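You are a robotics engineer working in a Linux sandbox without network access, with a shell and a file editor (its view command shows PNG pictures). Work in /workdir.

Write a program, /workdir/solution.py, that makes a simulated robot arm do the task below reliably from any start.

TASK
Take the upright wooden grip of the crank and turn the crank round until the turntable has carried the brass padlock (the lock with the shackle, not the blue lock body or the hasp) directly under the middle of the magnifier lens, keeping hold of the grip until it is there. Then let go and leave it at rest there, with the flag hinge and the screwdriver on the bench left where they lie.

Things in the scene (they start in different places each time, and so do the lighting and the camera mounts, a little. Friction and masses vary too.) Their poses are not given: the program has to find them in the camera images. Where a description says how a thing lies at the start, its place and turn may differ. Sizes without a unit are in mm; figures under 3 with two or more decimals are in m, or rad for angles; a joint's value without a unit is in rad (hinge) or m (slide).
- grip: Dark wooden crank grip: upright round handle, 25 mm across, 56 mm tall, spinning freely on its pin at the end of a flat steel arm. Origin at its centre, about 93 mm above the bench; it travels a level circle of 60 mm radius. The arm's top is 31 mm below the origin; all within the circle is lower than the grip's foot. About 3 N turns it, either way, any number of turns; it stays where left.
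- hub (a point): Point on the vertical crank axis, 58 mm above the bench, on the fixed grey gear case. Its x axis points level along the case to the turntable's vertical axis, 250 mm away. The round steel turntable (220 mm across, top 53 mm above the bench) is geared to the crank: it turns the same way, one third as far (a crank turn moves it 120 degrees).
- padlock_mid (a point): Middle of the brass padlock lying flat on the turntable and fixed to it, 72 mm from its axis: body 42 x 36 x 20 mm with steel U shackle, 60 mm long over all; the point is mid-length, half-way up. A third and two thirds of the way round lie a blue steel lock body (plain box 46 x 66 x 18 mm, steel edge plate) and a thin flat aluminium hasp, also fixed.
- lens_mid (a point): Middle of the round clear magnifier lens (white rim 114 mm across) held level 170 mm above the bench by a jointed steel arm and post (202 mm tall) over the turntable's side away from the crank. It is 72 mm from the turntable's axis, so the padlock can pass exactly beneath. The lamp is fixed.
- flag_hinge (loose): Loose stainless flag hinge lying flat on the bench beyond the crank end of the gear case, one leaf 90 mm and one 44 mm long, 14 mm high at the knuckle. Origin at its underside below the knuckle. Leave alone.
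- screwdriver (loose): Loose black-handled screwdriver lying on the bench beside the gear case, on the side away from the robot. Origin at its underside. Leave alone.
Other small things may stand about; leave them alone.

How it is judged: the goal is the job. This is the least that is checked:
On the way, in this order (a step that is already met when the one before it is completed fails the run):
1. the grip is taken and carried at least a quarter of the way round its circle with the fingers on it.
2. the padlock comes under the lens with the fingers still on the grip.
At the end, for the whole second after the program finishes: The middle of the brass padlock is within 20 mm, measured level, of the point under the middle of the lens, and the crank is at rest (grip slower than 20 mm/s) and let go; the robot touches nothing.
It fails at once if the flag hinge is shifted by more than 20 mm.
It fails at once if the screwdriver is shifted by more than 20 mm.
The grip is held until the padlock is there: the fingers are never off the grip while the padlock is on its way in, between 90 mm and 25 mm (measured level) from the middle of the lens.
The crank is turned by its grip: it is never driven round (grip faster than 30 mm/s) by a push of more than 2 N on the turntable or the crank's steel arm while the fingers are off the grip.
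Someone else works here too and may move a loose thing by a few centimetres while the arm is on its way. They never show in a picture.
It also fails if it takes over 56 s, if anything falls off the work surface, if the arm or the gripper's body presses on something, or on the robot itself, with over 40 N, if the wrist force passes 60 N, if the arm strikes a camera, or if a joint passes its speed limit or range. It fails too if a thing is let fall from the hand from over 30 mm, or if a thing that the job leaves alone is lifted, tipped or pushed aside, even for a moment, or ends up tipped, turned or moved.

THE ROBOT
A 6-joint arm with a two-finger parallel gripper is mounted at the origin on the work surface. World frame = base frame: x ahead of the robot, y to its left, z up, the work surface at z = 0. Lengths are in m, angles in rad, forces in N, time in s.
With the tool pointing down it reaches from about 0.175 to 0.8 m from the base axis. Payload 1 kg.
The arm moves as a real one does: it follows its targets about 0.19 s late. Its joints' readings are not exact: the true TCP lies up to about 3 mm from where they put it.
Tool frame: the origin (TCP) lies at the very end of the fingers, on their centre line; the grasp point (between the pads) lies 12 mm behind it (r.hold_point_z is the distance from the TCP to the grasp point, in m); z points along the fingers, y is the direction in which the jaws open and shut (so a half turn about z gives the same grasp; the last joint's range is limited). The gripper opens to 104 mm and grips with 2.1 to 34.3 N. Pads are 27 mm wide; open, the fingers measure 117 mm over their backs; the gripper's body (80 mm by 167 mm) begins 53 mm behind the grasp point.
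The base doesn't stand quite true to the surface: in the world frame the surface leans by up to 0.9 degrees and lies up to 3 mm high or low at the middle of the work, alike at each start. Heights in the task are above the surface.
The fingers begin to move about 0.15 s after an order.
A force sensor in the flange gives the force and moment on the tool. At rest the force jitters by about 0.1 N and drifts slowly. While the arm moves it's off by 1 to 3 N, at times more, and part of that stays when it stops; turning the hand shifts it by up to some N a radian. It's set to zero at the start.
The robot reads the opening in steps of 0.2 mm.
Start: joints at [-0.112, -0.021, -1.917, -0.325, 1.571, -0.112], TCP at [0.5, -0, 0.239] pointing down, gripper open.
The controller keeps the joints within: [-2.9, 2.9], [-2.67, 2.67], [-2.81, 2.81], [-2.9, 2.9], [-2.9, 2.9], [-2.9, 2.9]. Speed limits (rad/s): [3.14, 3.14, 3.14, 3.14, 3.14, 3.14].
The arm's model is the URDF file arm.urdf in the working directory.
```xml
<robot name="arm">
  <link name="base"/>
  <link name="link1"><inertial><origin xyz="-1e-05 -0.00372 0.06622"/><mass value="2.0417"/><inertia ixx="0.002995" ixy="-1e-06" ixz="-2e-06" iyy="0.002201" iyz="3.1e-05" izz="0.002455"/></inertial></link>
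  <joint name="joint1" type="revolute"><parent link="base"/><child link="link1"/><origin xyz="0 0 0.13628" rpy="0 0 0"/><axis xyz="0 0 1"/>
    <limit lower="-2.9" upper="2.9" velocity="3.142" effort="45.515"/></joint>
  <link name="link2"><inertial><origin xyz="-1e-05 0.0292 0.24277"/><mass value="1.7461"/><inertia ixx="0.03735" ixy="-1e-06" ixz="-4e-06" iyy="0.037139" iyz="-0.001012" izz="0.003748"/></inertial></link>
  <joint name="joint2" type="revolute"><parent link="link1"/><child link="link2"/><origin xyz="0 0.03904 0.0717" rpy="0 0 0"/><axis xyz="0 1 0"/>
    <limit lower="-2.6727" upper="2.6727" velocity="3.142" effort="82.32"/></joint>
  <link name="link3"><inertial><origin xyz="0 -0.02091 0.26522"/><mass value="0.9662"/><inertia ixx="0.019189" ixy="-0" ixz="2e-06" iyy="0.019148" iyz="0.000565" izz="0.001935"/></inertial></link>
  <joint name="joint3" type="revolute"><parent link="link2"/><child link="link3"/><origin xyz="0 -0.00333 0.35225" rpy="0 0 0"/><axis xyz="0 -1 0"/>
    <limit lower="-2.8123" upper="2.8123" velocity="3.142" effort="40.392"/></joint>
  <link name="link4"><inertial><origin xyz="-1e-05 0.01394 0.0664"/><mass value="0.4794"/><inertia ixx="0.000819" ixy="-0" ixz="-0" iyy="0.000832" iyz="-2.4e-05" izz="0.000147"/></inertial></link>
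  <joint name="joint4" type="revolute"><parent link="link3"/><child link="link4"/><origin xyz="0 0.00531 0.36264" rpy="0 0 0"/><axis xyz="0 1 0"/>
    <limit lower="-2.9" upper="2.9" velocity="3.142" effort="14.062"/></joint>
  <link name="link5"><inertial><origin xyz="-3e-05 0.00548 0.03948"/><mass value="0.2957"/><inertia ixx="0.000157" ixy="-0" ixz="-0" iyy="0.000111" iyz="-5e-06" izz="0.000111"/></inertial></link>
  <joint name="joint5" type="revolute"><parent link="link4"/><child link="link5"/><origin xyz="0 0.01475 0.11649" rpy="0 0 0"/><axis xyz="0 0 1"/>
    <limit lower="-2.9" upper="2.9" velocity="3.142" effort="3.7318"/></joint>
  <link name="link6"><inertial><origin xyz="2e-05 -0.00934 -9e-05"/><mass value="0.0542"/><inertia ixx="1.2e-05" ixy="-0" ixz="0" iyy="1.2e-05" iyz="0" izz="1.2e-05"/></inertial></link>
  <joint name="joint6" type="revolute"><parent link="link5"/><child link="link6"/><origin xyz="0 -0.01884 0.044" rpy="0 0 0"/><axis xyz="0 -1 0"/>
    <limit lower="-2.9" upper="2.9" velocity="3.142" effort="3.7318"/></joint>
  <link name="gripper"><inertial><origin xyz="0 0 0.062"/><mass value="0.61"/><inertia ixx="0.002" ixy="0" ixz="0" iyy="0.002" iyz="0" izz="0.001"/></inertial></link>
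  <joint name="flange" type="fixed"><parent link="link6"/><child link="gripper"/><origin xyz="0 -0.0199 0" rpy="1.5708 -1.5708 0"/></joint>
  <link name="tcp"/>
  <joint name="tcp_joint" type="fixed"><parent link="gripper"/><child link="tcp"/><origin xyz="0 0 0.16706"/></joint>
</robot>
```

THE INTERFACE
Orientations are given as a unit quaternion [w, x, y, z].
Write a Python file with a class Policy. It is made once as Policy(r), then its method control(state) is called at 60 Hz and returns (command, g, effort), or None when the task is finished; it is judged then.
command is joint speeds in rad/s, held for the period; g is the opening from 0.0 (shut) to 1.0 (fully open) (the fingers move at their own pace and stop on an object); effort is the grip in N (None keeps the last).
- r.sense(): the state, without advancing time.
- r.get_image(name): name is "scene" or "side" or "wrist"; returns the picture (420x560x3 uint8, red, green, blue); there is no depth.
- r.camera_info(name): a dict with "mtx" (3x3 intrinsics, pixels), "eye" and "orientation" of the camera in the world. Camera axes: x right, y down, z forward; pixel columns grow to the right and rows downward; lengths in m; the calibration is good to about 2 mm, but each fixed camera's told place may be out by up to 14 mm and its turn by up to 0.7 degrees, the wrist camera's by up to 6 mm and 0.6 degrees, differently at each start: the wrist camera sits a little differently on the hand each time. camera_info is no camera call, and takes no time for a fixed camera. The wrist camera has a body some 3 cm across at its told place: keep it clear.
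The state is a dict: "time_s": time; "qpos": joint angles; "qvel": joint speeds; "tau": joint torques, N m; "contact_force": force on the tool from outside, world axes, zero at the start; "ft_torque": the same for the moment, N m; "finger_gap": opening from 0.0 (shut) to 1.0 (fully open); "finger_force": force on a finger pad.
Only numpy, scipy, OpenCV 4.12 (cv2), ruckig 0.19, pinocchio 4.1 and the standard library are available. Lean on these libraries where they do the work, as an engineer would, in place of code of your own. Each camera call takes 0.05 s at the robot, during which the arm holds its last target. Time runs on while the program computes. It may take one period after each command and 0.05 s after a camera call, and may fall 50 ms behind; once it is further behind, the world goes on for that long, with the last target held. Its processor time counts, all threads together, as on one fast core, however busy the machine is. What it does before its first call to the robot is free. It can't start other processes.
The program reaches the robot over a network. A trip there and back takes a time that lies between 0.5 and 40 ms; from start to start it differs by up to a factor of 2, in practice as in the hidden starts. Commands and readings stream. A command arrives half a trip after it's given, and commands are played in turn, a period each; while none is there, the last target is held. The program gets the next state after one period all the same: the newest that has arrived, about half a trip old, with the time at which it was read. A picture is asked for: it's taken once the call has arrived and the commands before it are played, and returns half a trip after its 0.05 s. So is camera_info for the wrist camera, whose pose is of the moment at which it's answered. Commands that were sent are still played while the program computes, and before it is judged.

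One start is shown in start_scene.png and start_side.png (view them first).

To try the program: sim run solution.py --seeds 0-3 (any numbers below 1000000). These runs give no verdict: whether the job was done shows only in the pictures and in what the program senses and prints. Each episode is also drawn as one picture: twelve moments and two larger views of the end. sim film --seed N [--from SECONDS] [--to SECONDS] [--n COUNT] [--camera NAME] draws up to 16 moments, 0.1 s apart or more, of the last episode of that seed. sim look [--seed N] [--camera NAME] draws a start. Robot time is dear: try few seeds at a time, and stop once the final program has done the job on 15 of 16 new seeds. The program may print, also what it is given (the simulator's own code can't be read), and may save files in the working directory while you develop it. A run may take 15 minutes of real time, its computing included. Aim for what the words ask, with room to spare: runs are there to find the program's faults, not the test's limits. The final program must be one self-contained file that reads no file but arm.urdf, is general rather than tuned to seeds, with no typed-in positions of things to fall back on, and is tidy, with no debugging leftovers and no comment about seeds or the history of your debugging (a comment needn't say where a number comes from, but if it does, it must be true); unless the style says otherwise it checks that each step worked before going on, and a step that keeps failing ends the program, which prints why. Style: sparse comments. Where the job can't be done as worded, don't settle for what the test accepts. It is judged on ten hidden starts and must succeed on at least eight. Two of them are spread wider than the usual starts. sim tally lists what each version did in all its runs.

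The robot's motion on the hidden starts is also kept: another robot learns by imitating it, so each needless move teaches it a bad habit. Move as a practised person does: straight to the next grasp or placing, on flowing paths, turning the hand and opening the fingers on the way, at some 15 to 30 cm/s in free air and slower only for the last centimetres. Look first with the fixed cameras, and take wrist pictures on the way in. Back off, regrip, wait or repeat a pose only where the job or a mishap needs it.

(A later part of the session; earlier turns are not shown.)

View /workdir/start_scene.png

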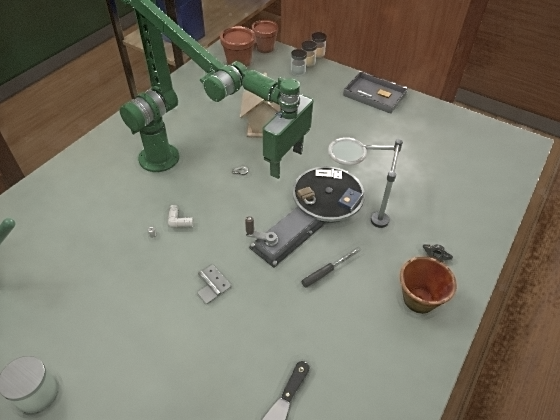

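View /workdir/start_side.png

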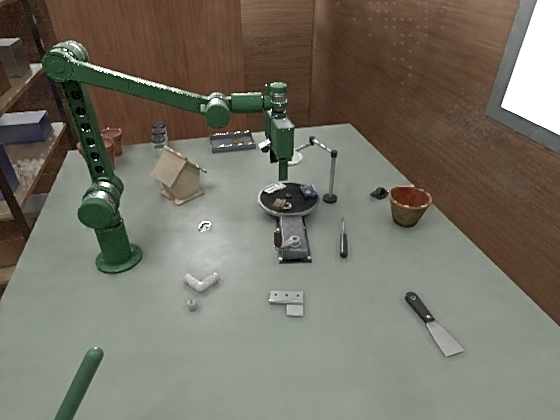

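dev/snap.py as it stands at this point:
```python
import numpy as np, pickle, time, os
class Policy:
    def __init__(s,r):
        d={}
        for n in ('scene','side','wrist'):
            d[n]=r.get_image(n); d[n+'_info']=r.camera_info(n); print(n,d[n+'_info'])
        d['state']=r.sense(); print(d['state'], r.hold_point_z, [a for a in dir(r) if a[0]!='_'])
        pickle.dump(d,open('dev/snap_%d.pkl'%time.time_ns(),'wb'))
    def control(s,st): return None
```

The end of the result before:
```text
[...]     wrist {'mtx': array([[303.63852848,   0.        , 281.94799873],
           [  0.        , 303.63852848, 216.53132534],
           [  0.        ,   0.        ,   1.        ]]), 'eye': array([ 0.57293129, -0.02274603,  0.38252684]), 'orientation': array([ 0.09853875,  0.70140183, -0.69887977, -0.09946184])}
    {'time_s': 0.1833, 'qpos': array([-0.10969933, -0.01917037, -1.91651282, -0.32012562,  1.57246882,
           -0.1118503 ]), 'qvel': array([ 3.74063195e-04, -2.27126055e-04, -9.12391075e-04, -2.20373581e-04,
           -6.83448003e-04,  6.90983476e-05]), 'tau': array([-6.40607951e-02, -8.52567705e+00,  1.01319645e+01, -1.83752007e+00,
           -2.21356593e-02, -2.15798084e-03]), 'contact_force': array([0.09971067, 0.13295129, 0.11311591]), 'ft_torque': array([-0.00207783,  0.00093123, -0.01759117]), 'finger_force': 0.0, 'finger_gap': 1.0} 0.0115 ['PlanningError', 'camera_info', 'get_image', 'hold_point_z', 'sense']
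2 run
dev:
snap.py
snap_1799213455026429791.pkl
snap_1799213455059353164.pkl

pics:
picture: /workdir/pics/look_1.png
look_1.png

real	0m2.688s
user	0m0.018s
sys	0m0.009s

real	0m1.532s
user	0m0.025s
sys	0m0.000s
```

```bash
cd /workdir; rm dev/*.pkl; sed -i "s/; print(n,d\[n+'_info'\])//; s/; print(d\['state'\].*//" dev/snap.py
for s in $(seq 0 23); do sim run dev/snap.py --seeds $s >/dev/null; mv dev/snap_*.pkl dev/s$s.pk; done; 
cat > dev/m.py <<'E'
import pickle,cv2,numpy as np
D=[pickle.load(open(f'dev/s{i}.pk','rb')) for i in range(24)]
for n in ('scene','side','wrist'):
  for k in range(2):
    ims=[D[i][n][...,::-1] for i in range(12*k,12*k+12)]
    cv2.imwrite(f'dev/{n}{k}.png',np.vstack([np.hstack(ims[i*3:i*3+3]) for i in range(4)]))
E
python3 dev/m.py; ls pics
```

View /workdir/dev/scene0.png

View /workdir/dev/side0.png

View /workdir/dev/wrist0.png

```text
look_1.png
```

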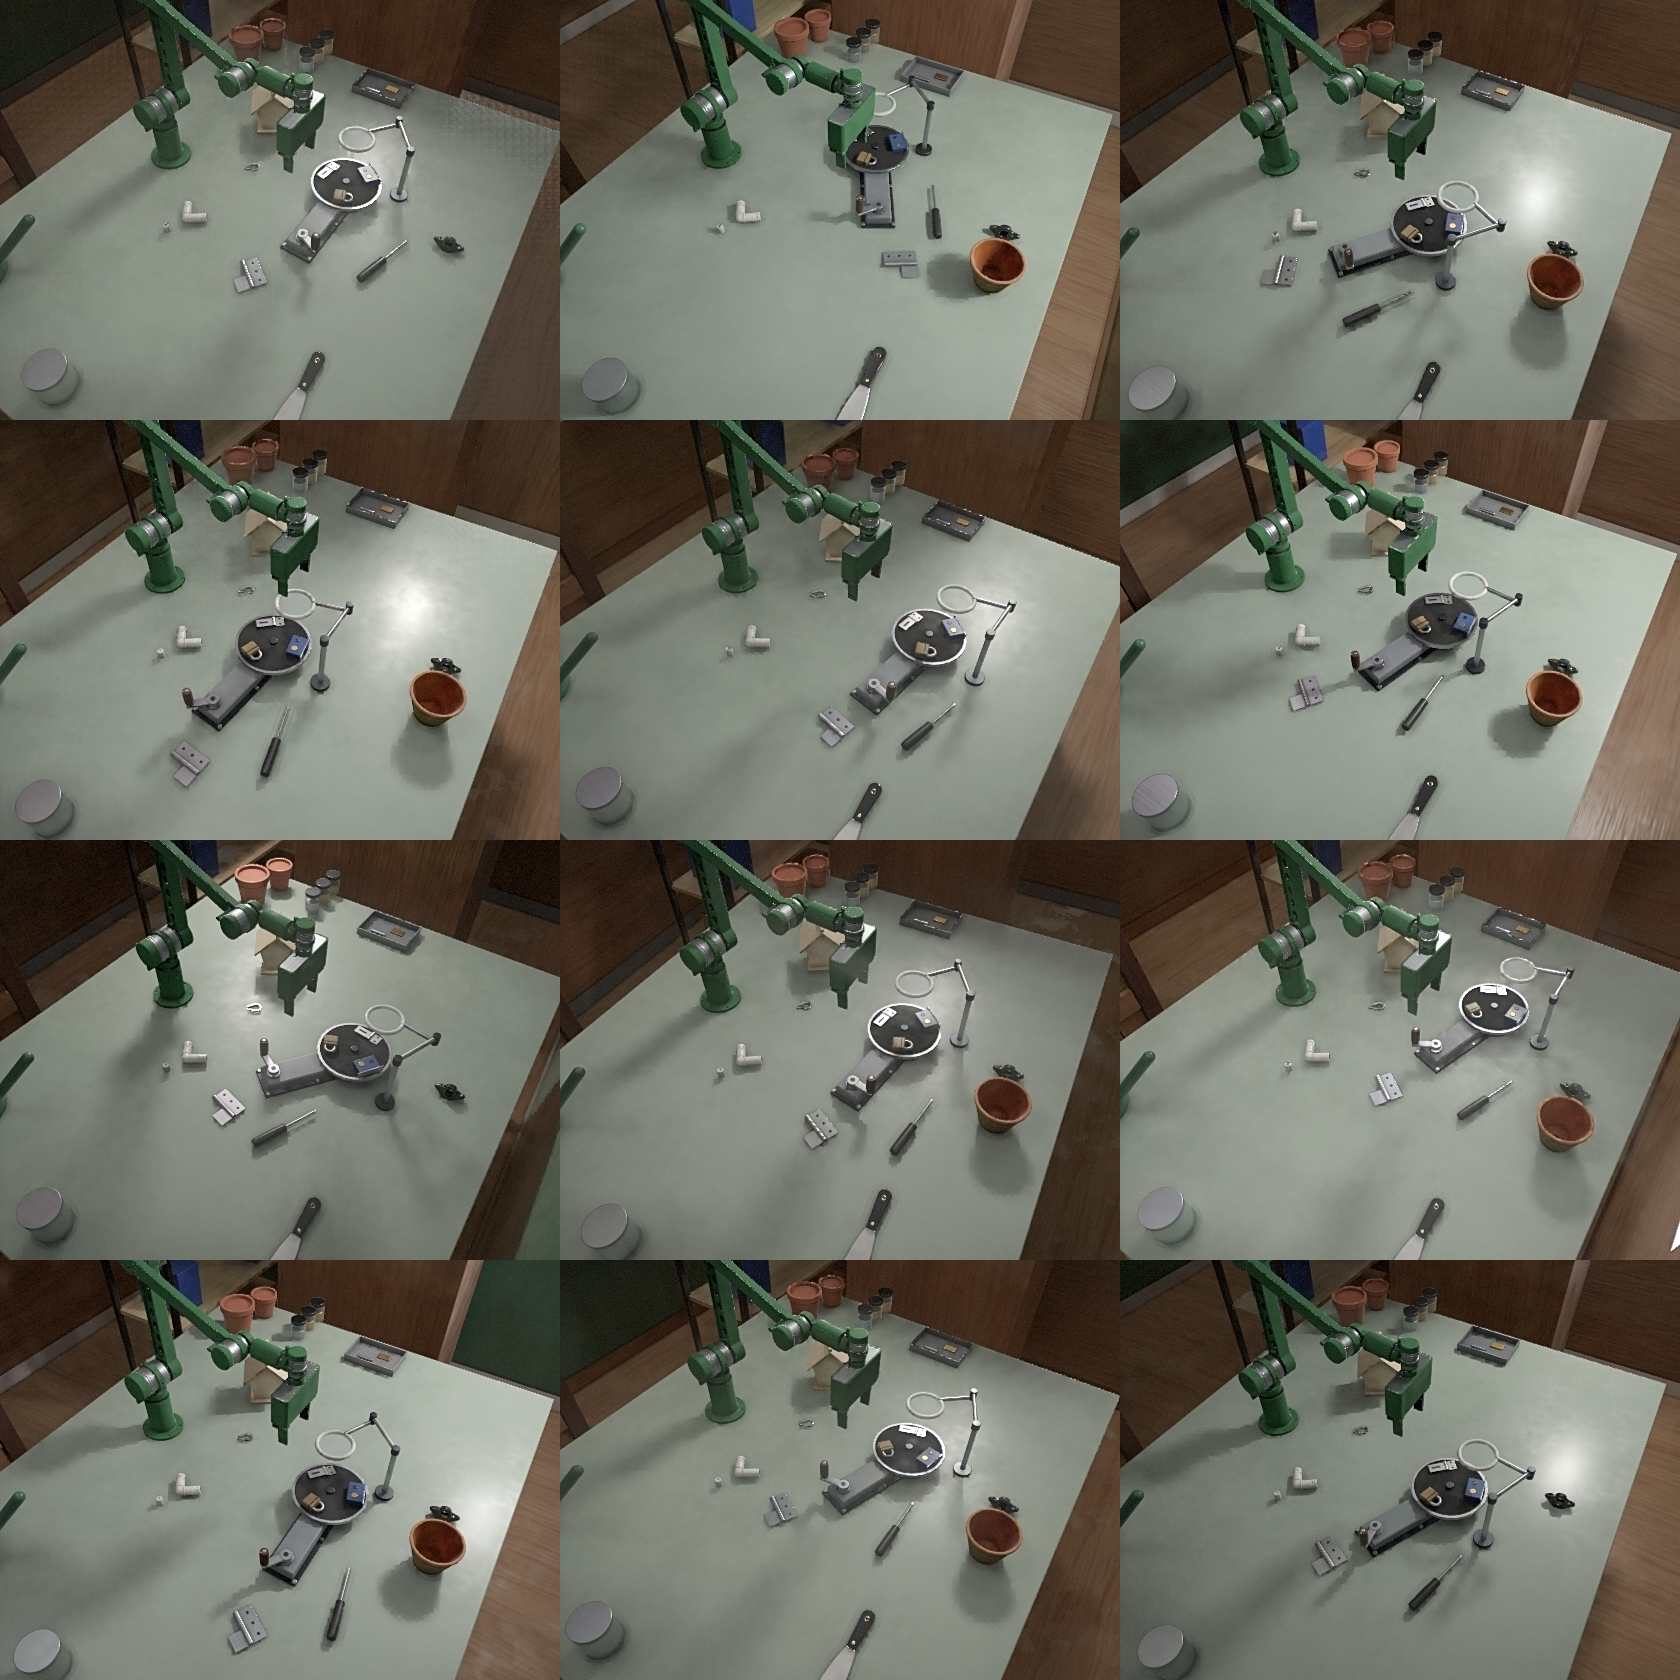

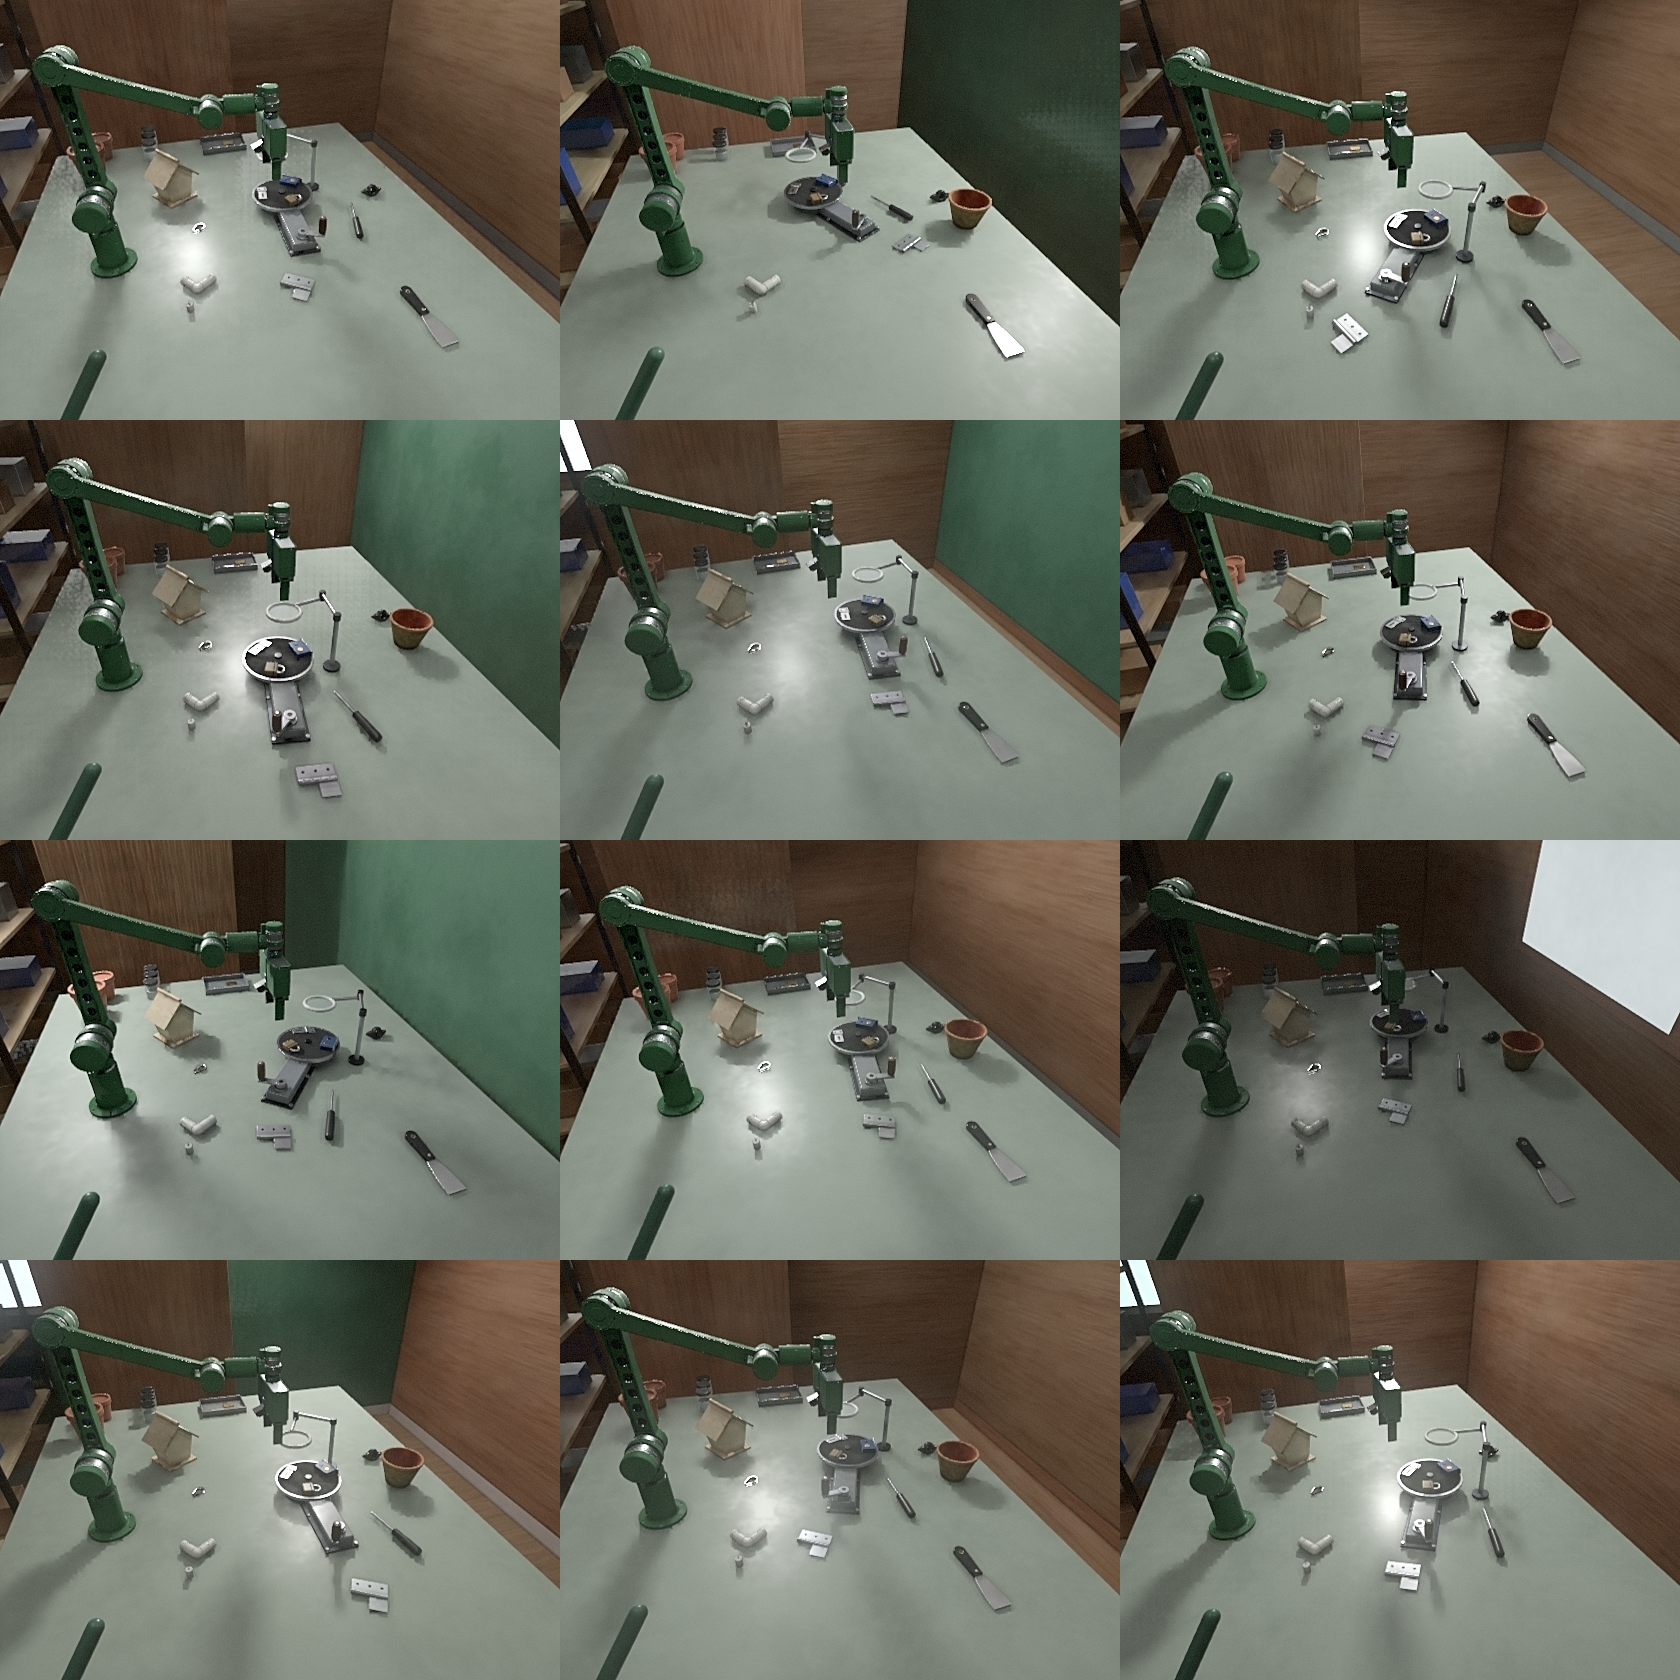

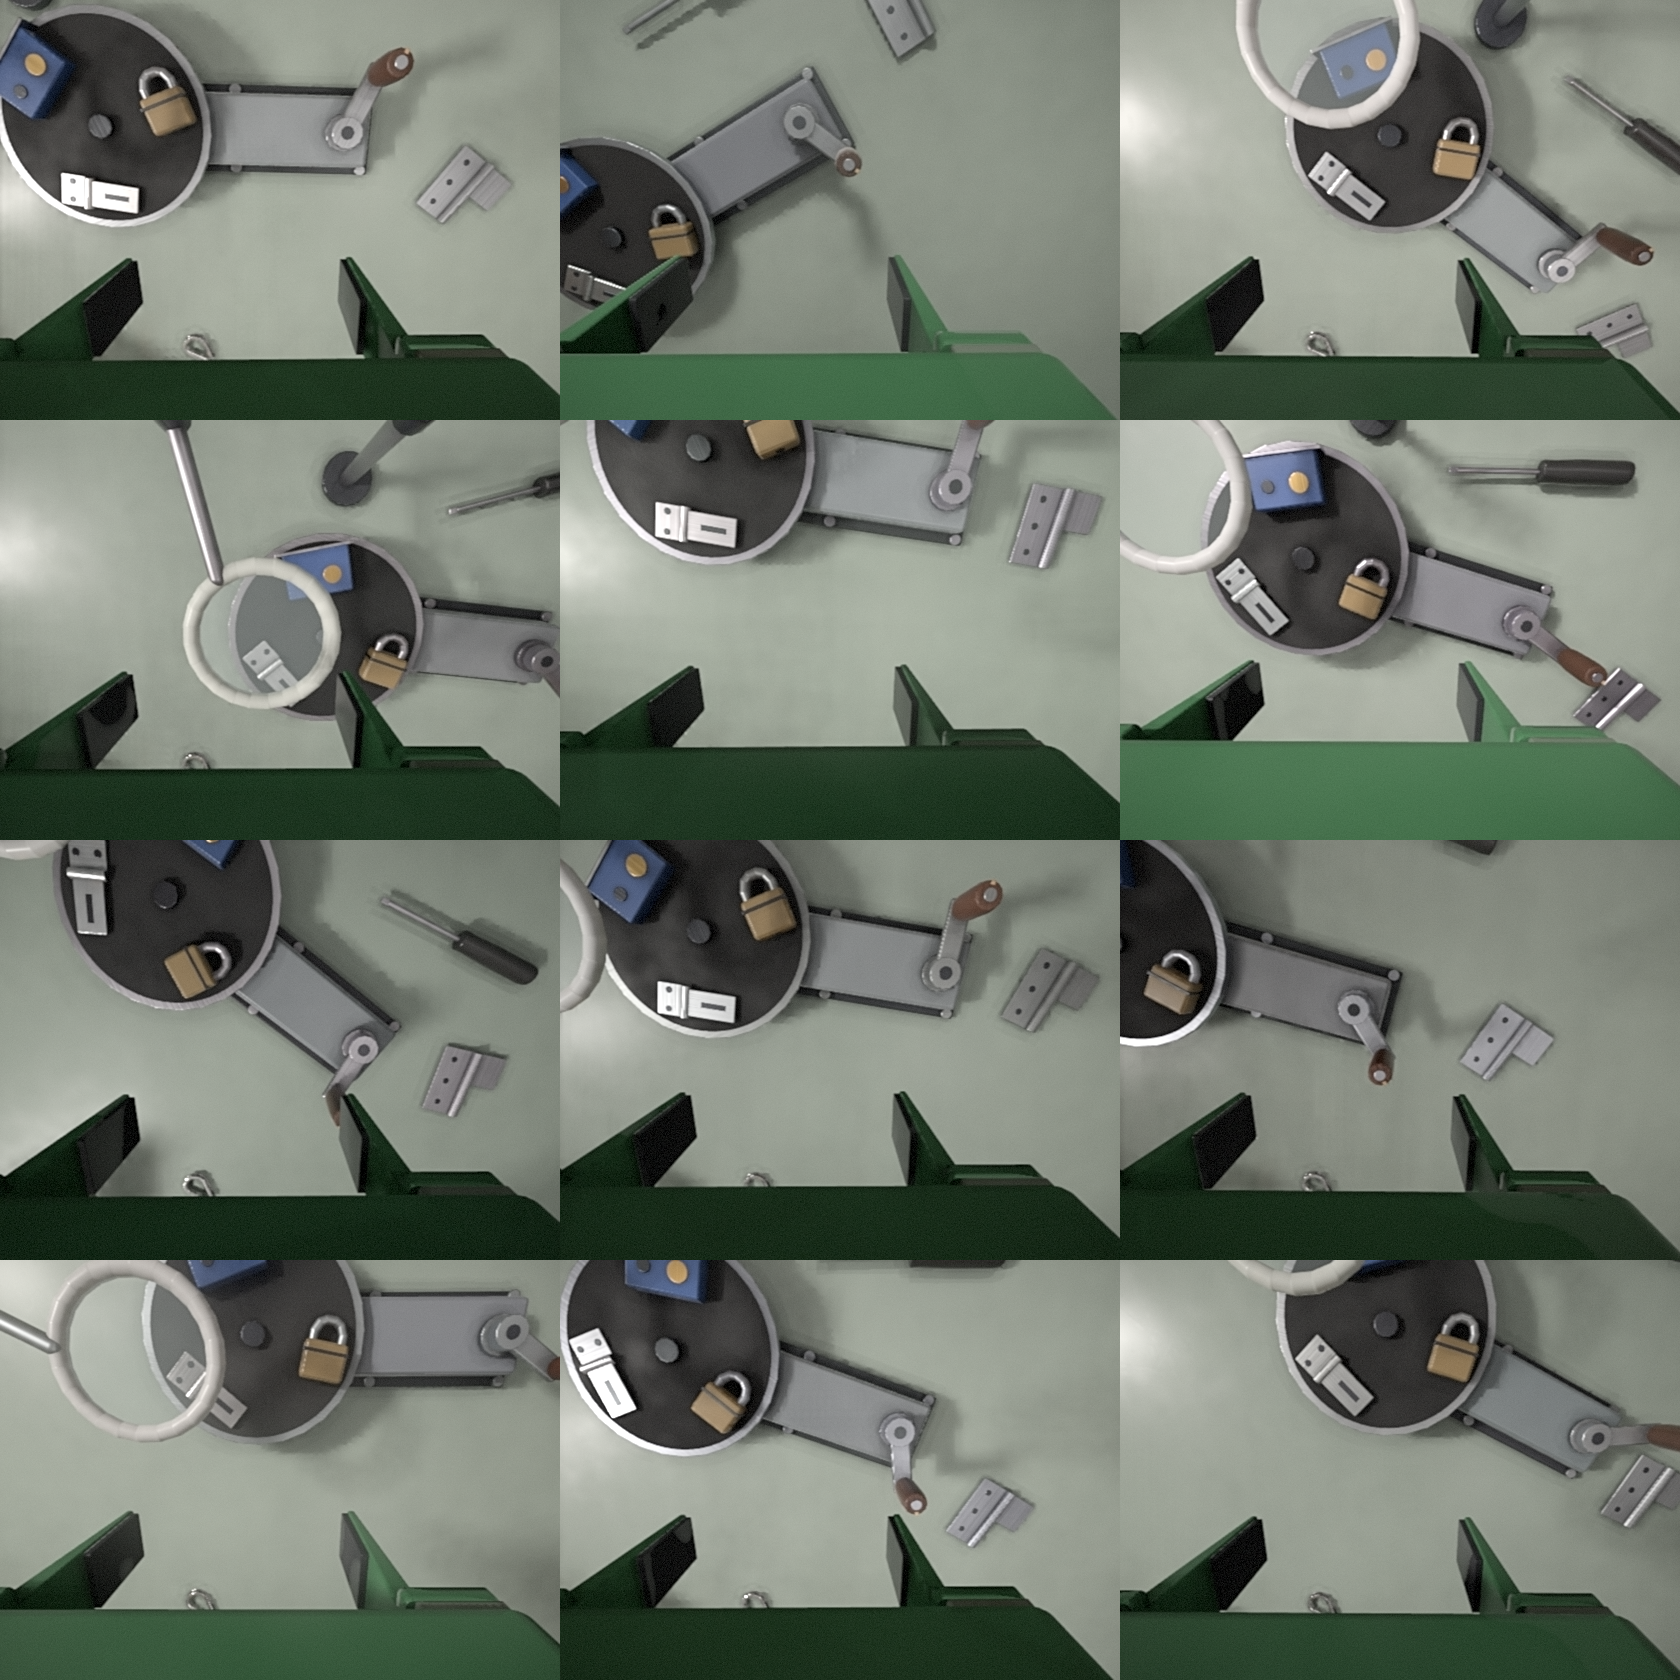

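```bash
cd /workdir; cat > dev/m2.py <<'E'
import pickle,cv2,numpy as np
from scipy.spatial.transform import Rotation as Ro
D=[pickle.load(open(f'dev/s{i}.pk','rb')) for i in range(24)]
def ortho(d,n,z,res=.002):
    i=d[n+'_info'];R=Ro.from_quat(np.roll(i['orientation'],-1)).as_matrix()
    A=np.array([[res,0,.25],[0,-res,.4],[0,0,z]])-np.outer(i['eye'],[0,0,1])
    return cv2.warpPerspective(d[n][...,::-1],i['mtx']@R.T@A,(int(.55/res),int(.8/res)),flags=cv2.INTER_CUBIC|cv2.WARP_INVERSE_MAP)
ims=[ortho(d,'scene',.053) for d in D]
cv2.imwrite('dev/o.png',np.vstack([np.hstack(ims[i*6:i*6+6]) for i in range(4)]))
ims=[cv2.resize(D[i]['scene'][70:300,190:440,::-1],None,fx=2.4,fy=2.4,interpolation=cv2.INTER_CUBIC) for i in range(12,21)]
cv2.imwrite('dev/z.png',np.vstack([np.hstack(ims[i*3:i*3+3]) for i in range(3)]))
E
python3 dev/m2.py
```

View /workdir/dev/o.png

View /workdir/dev/z.png

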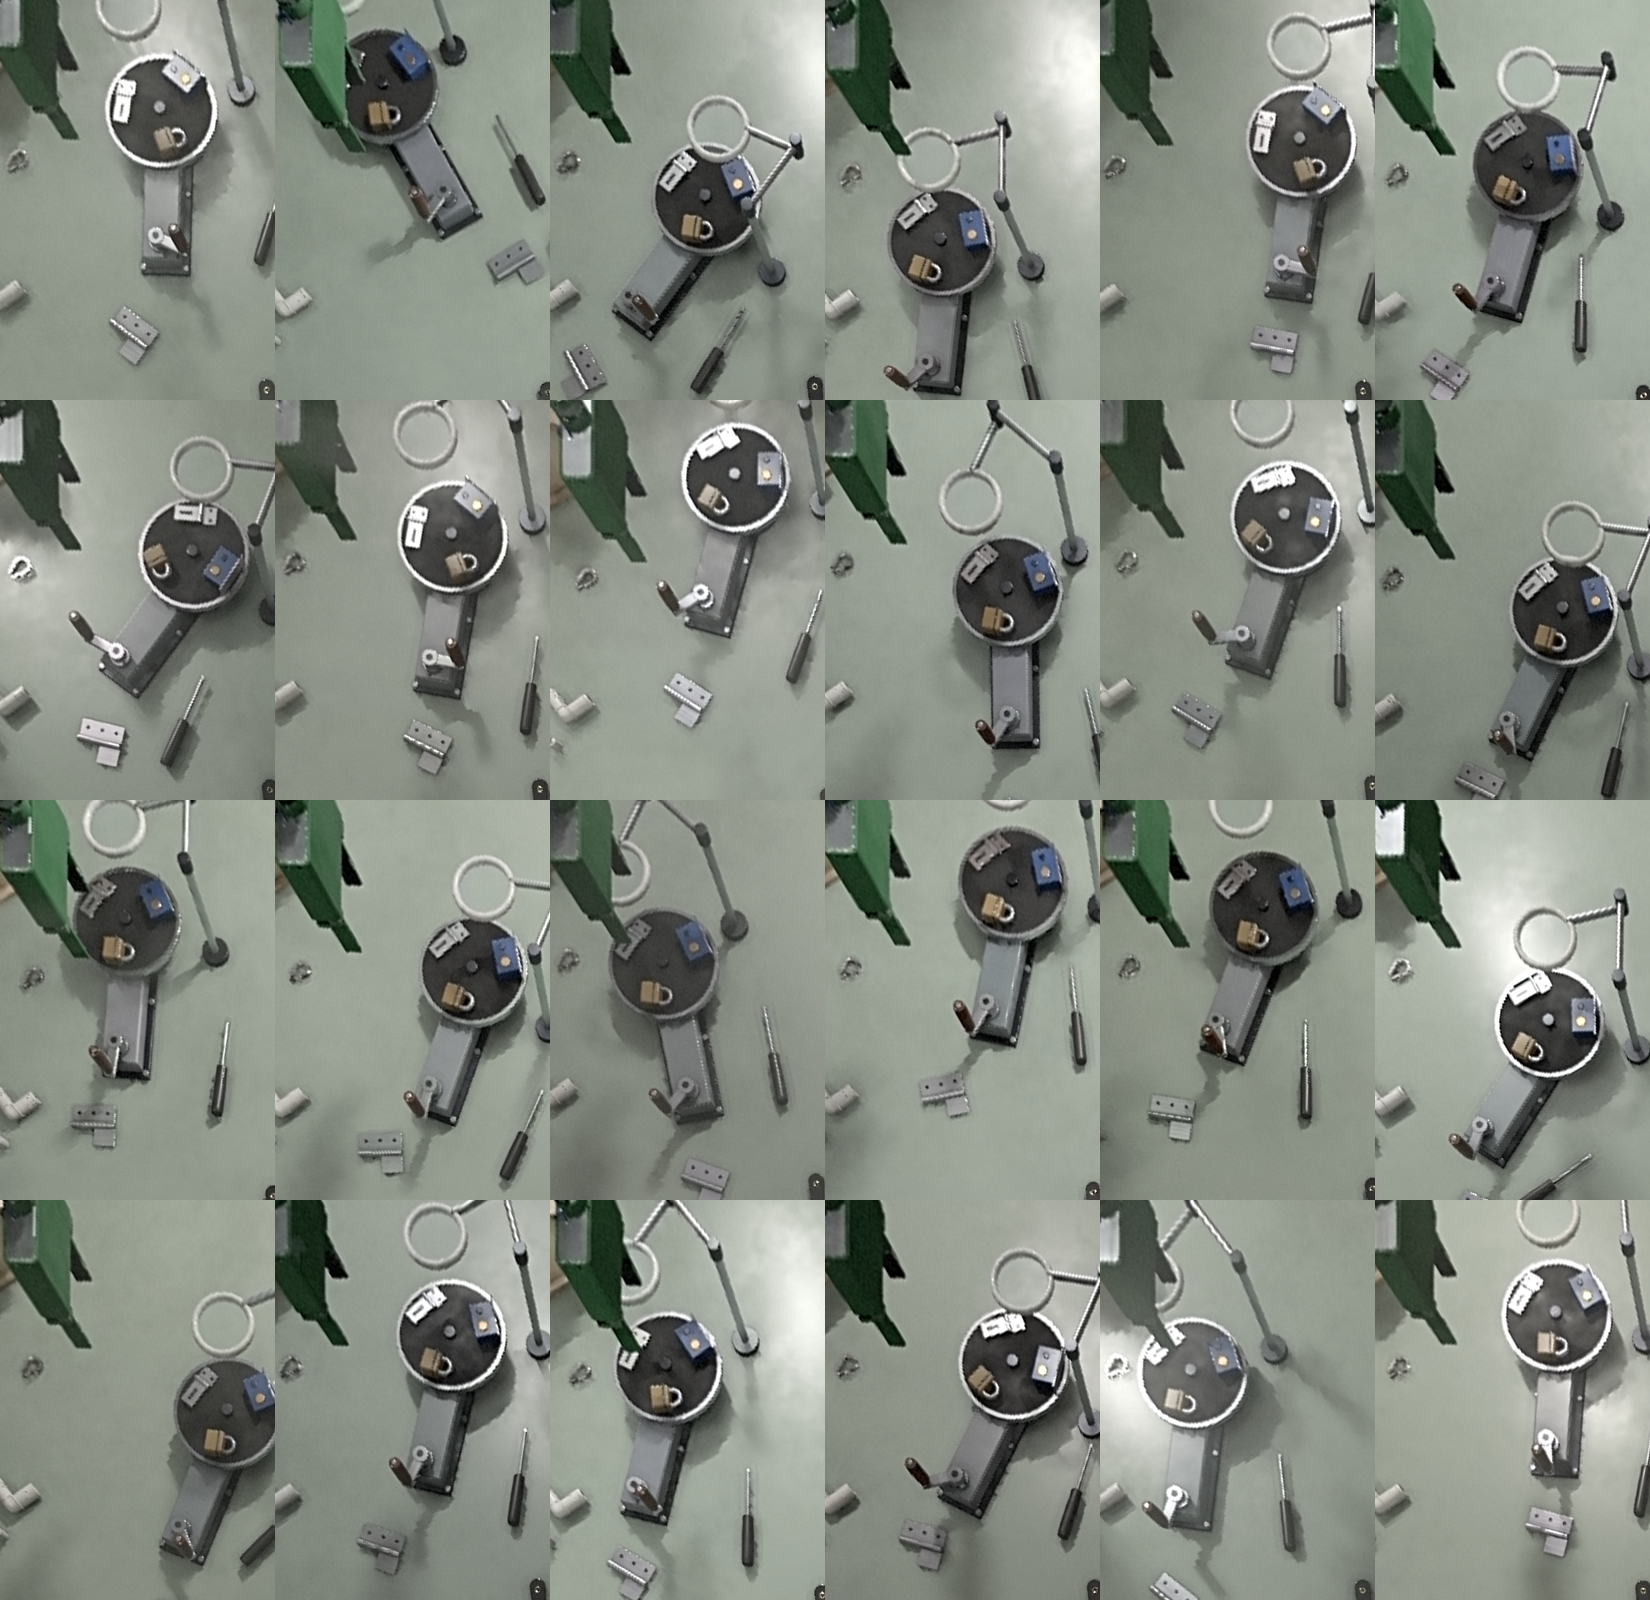

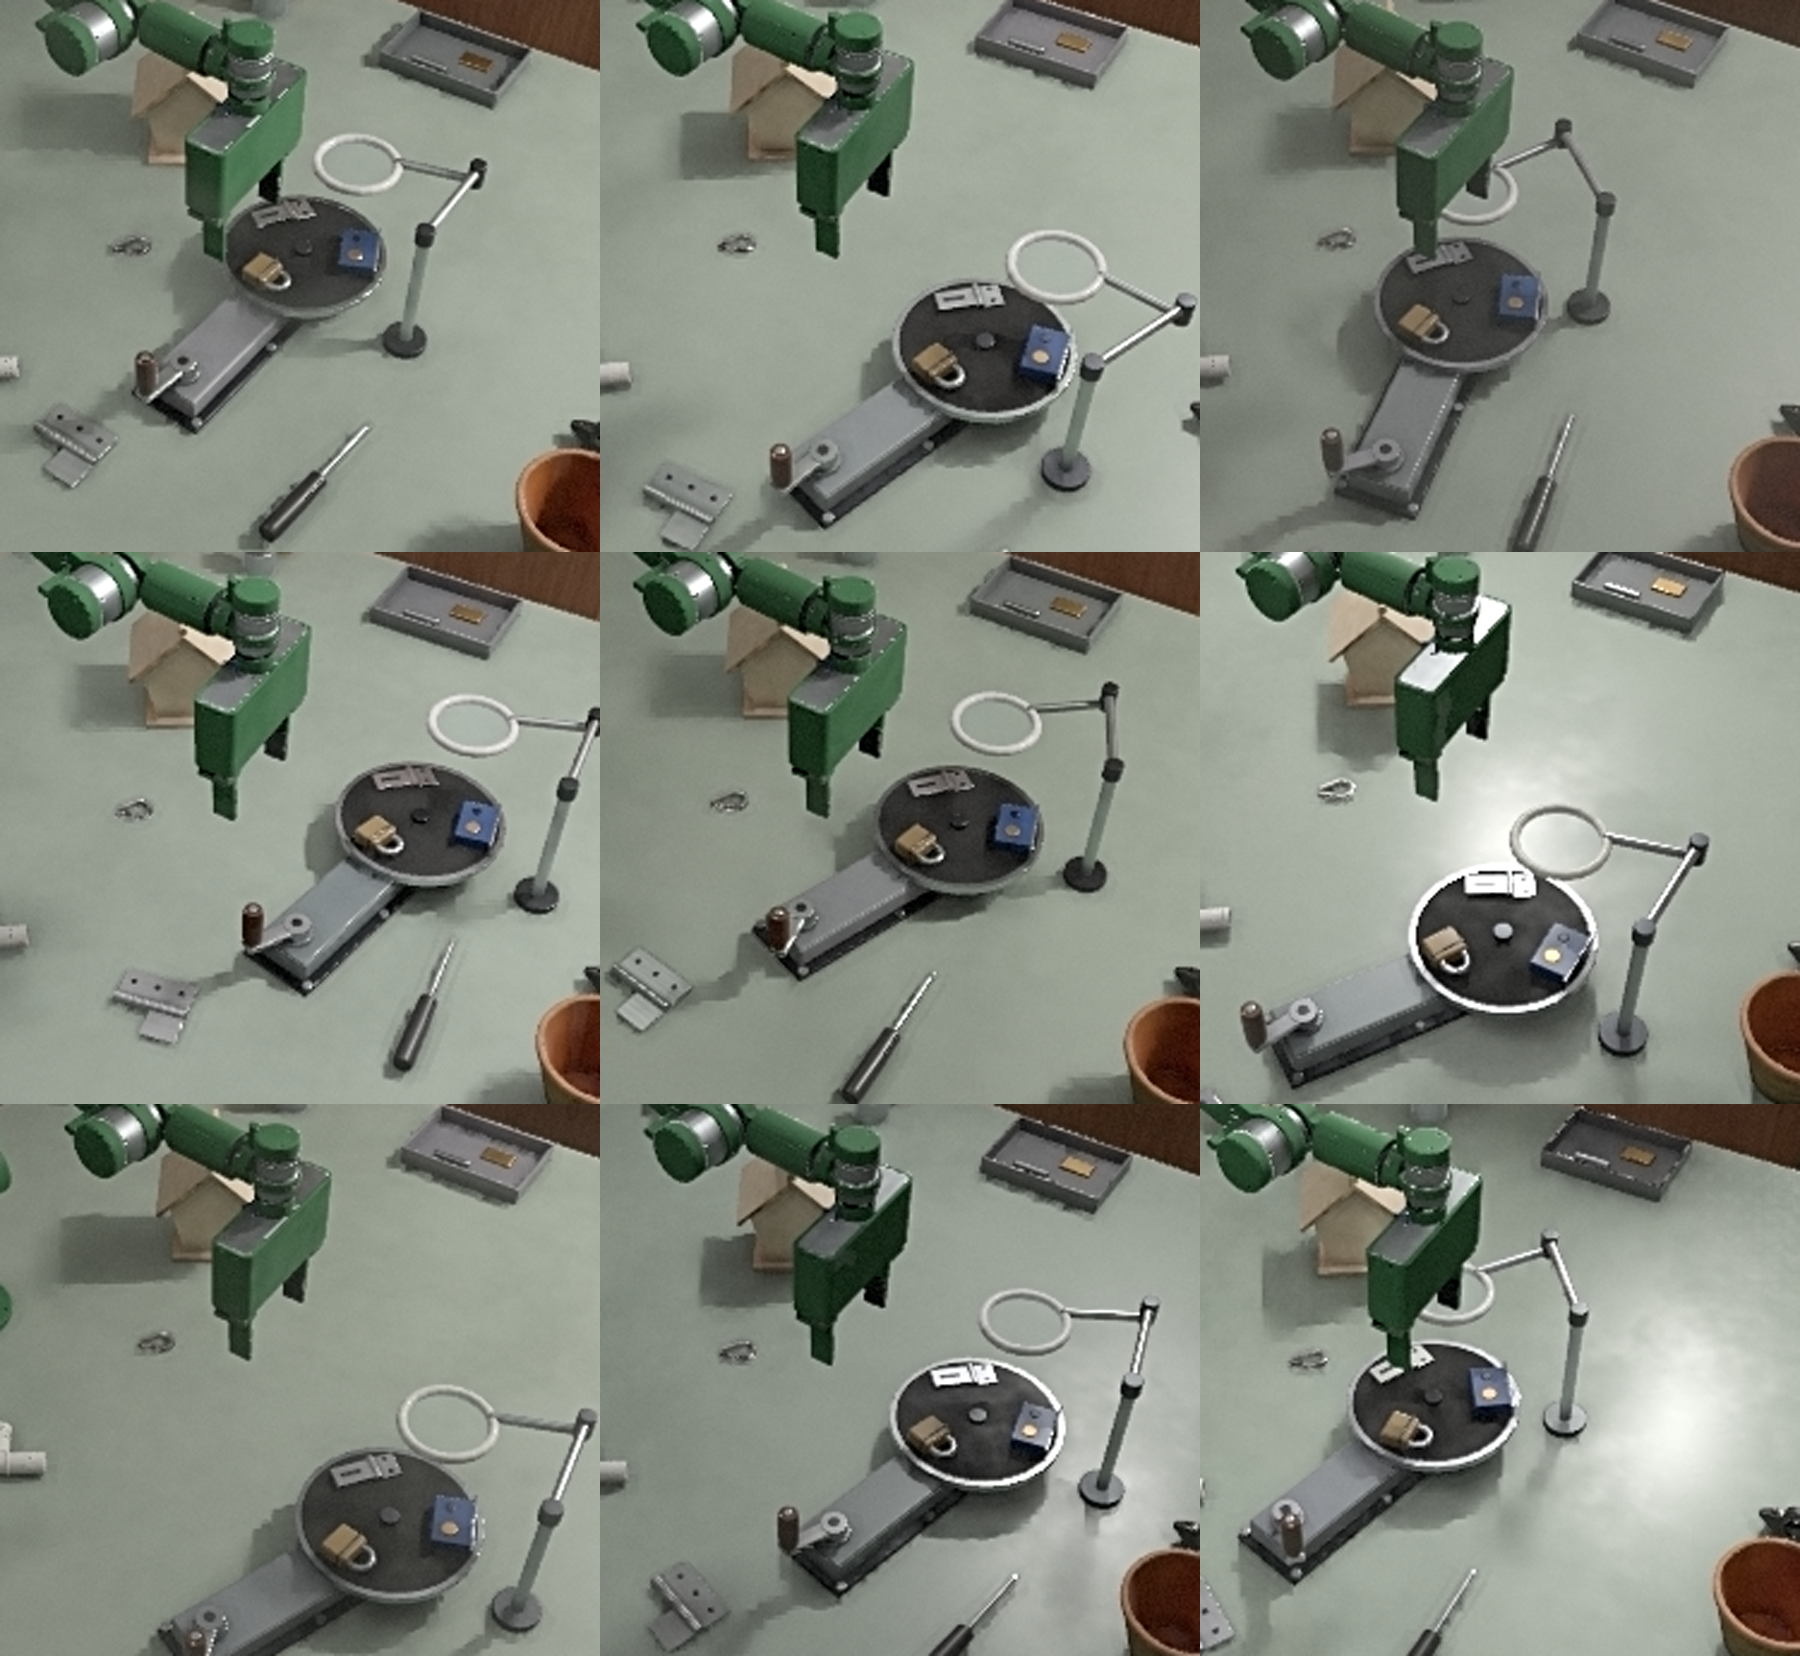

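```bash
cd /workdir; cat > dev/sysid.py <<'E'
import numpy as np, pickle, time, pinocchio as pin
class Policy:
    def __init__(s,r):
        s.r=r; s.m=pin.buildModelFromUrdf('arm.urdf'); s.d=s.m.createData(); s.f=s.m.getFrameId('tcp')
        s.log=[]; s.k=0; s.q=None; s.pics=[]
    def control(s,st):
        if s.q is None: s.q=st['qpos'].copy()
        t=s.k/60; s.k+=1
        w=2.5*min(1,t/0.5,max(0,(4-t)/.5)); s.a=getattr(s,'a',0)+w/60
        v=np.array([-.06*w*np.sin(s.a),-.06*w*np.cos(s.a),0,0,0,0])
        if 4.6<t<5.6: v[1]=.2*min(1,(t-4.6)/.2,(5.6-t)/.2)
        J=pin.computeFrameJacobian(s.m,s.d,s.q,s.f,pin.LOCAL_WORLD_ALIGNED)
        dq=np.linalg.solve(J,v); s.q=s.q+dq/60
        s.log.append((st,s.q.copy()))
        if s.k in (150,300,315,380):
            im=s.r.get_image('wrist'); s2=s.r.sense(); s.pics.append((s.k,im,st,s2))
        if t>6.5:
            pickle.dump((s.log,s.pics),open('dev/sysid.pk','wb')); return None
        return dq,(0.2 if 0.5<t<2 else 1.0),20
E
sim run dev/sysid.py --seeds 5
cat > dev/m3.py <<'E'
import pickle,cv2,numpy as np
D=[pickle.load(open(f'dev/s{i}.pk','rb')) for i in range(24)]
cv2.imwrite('dev/z.png',np.vstack([cv2.resize(D[i]['wrist'][a:a+260,:,::-1],None,fx=3,fy=3,interpolation=cv2.INTER_CUBIC) for i,a in((0,0),(10,130))]))
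E
python3 dev/m3.py
```

View /workdir/dev/z.png

```text
seed 5: ran (8.07 s)
  peaks (forces smoothed over 0.04 s; joint_speed as a share of its limit): {'wrist_N': 0.99, 'joint_speed': 0.15}
seed 5 drawn, picture: /workdir/pics/film_27_5.png
1 run
```

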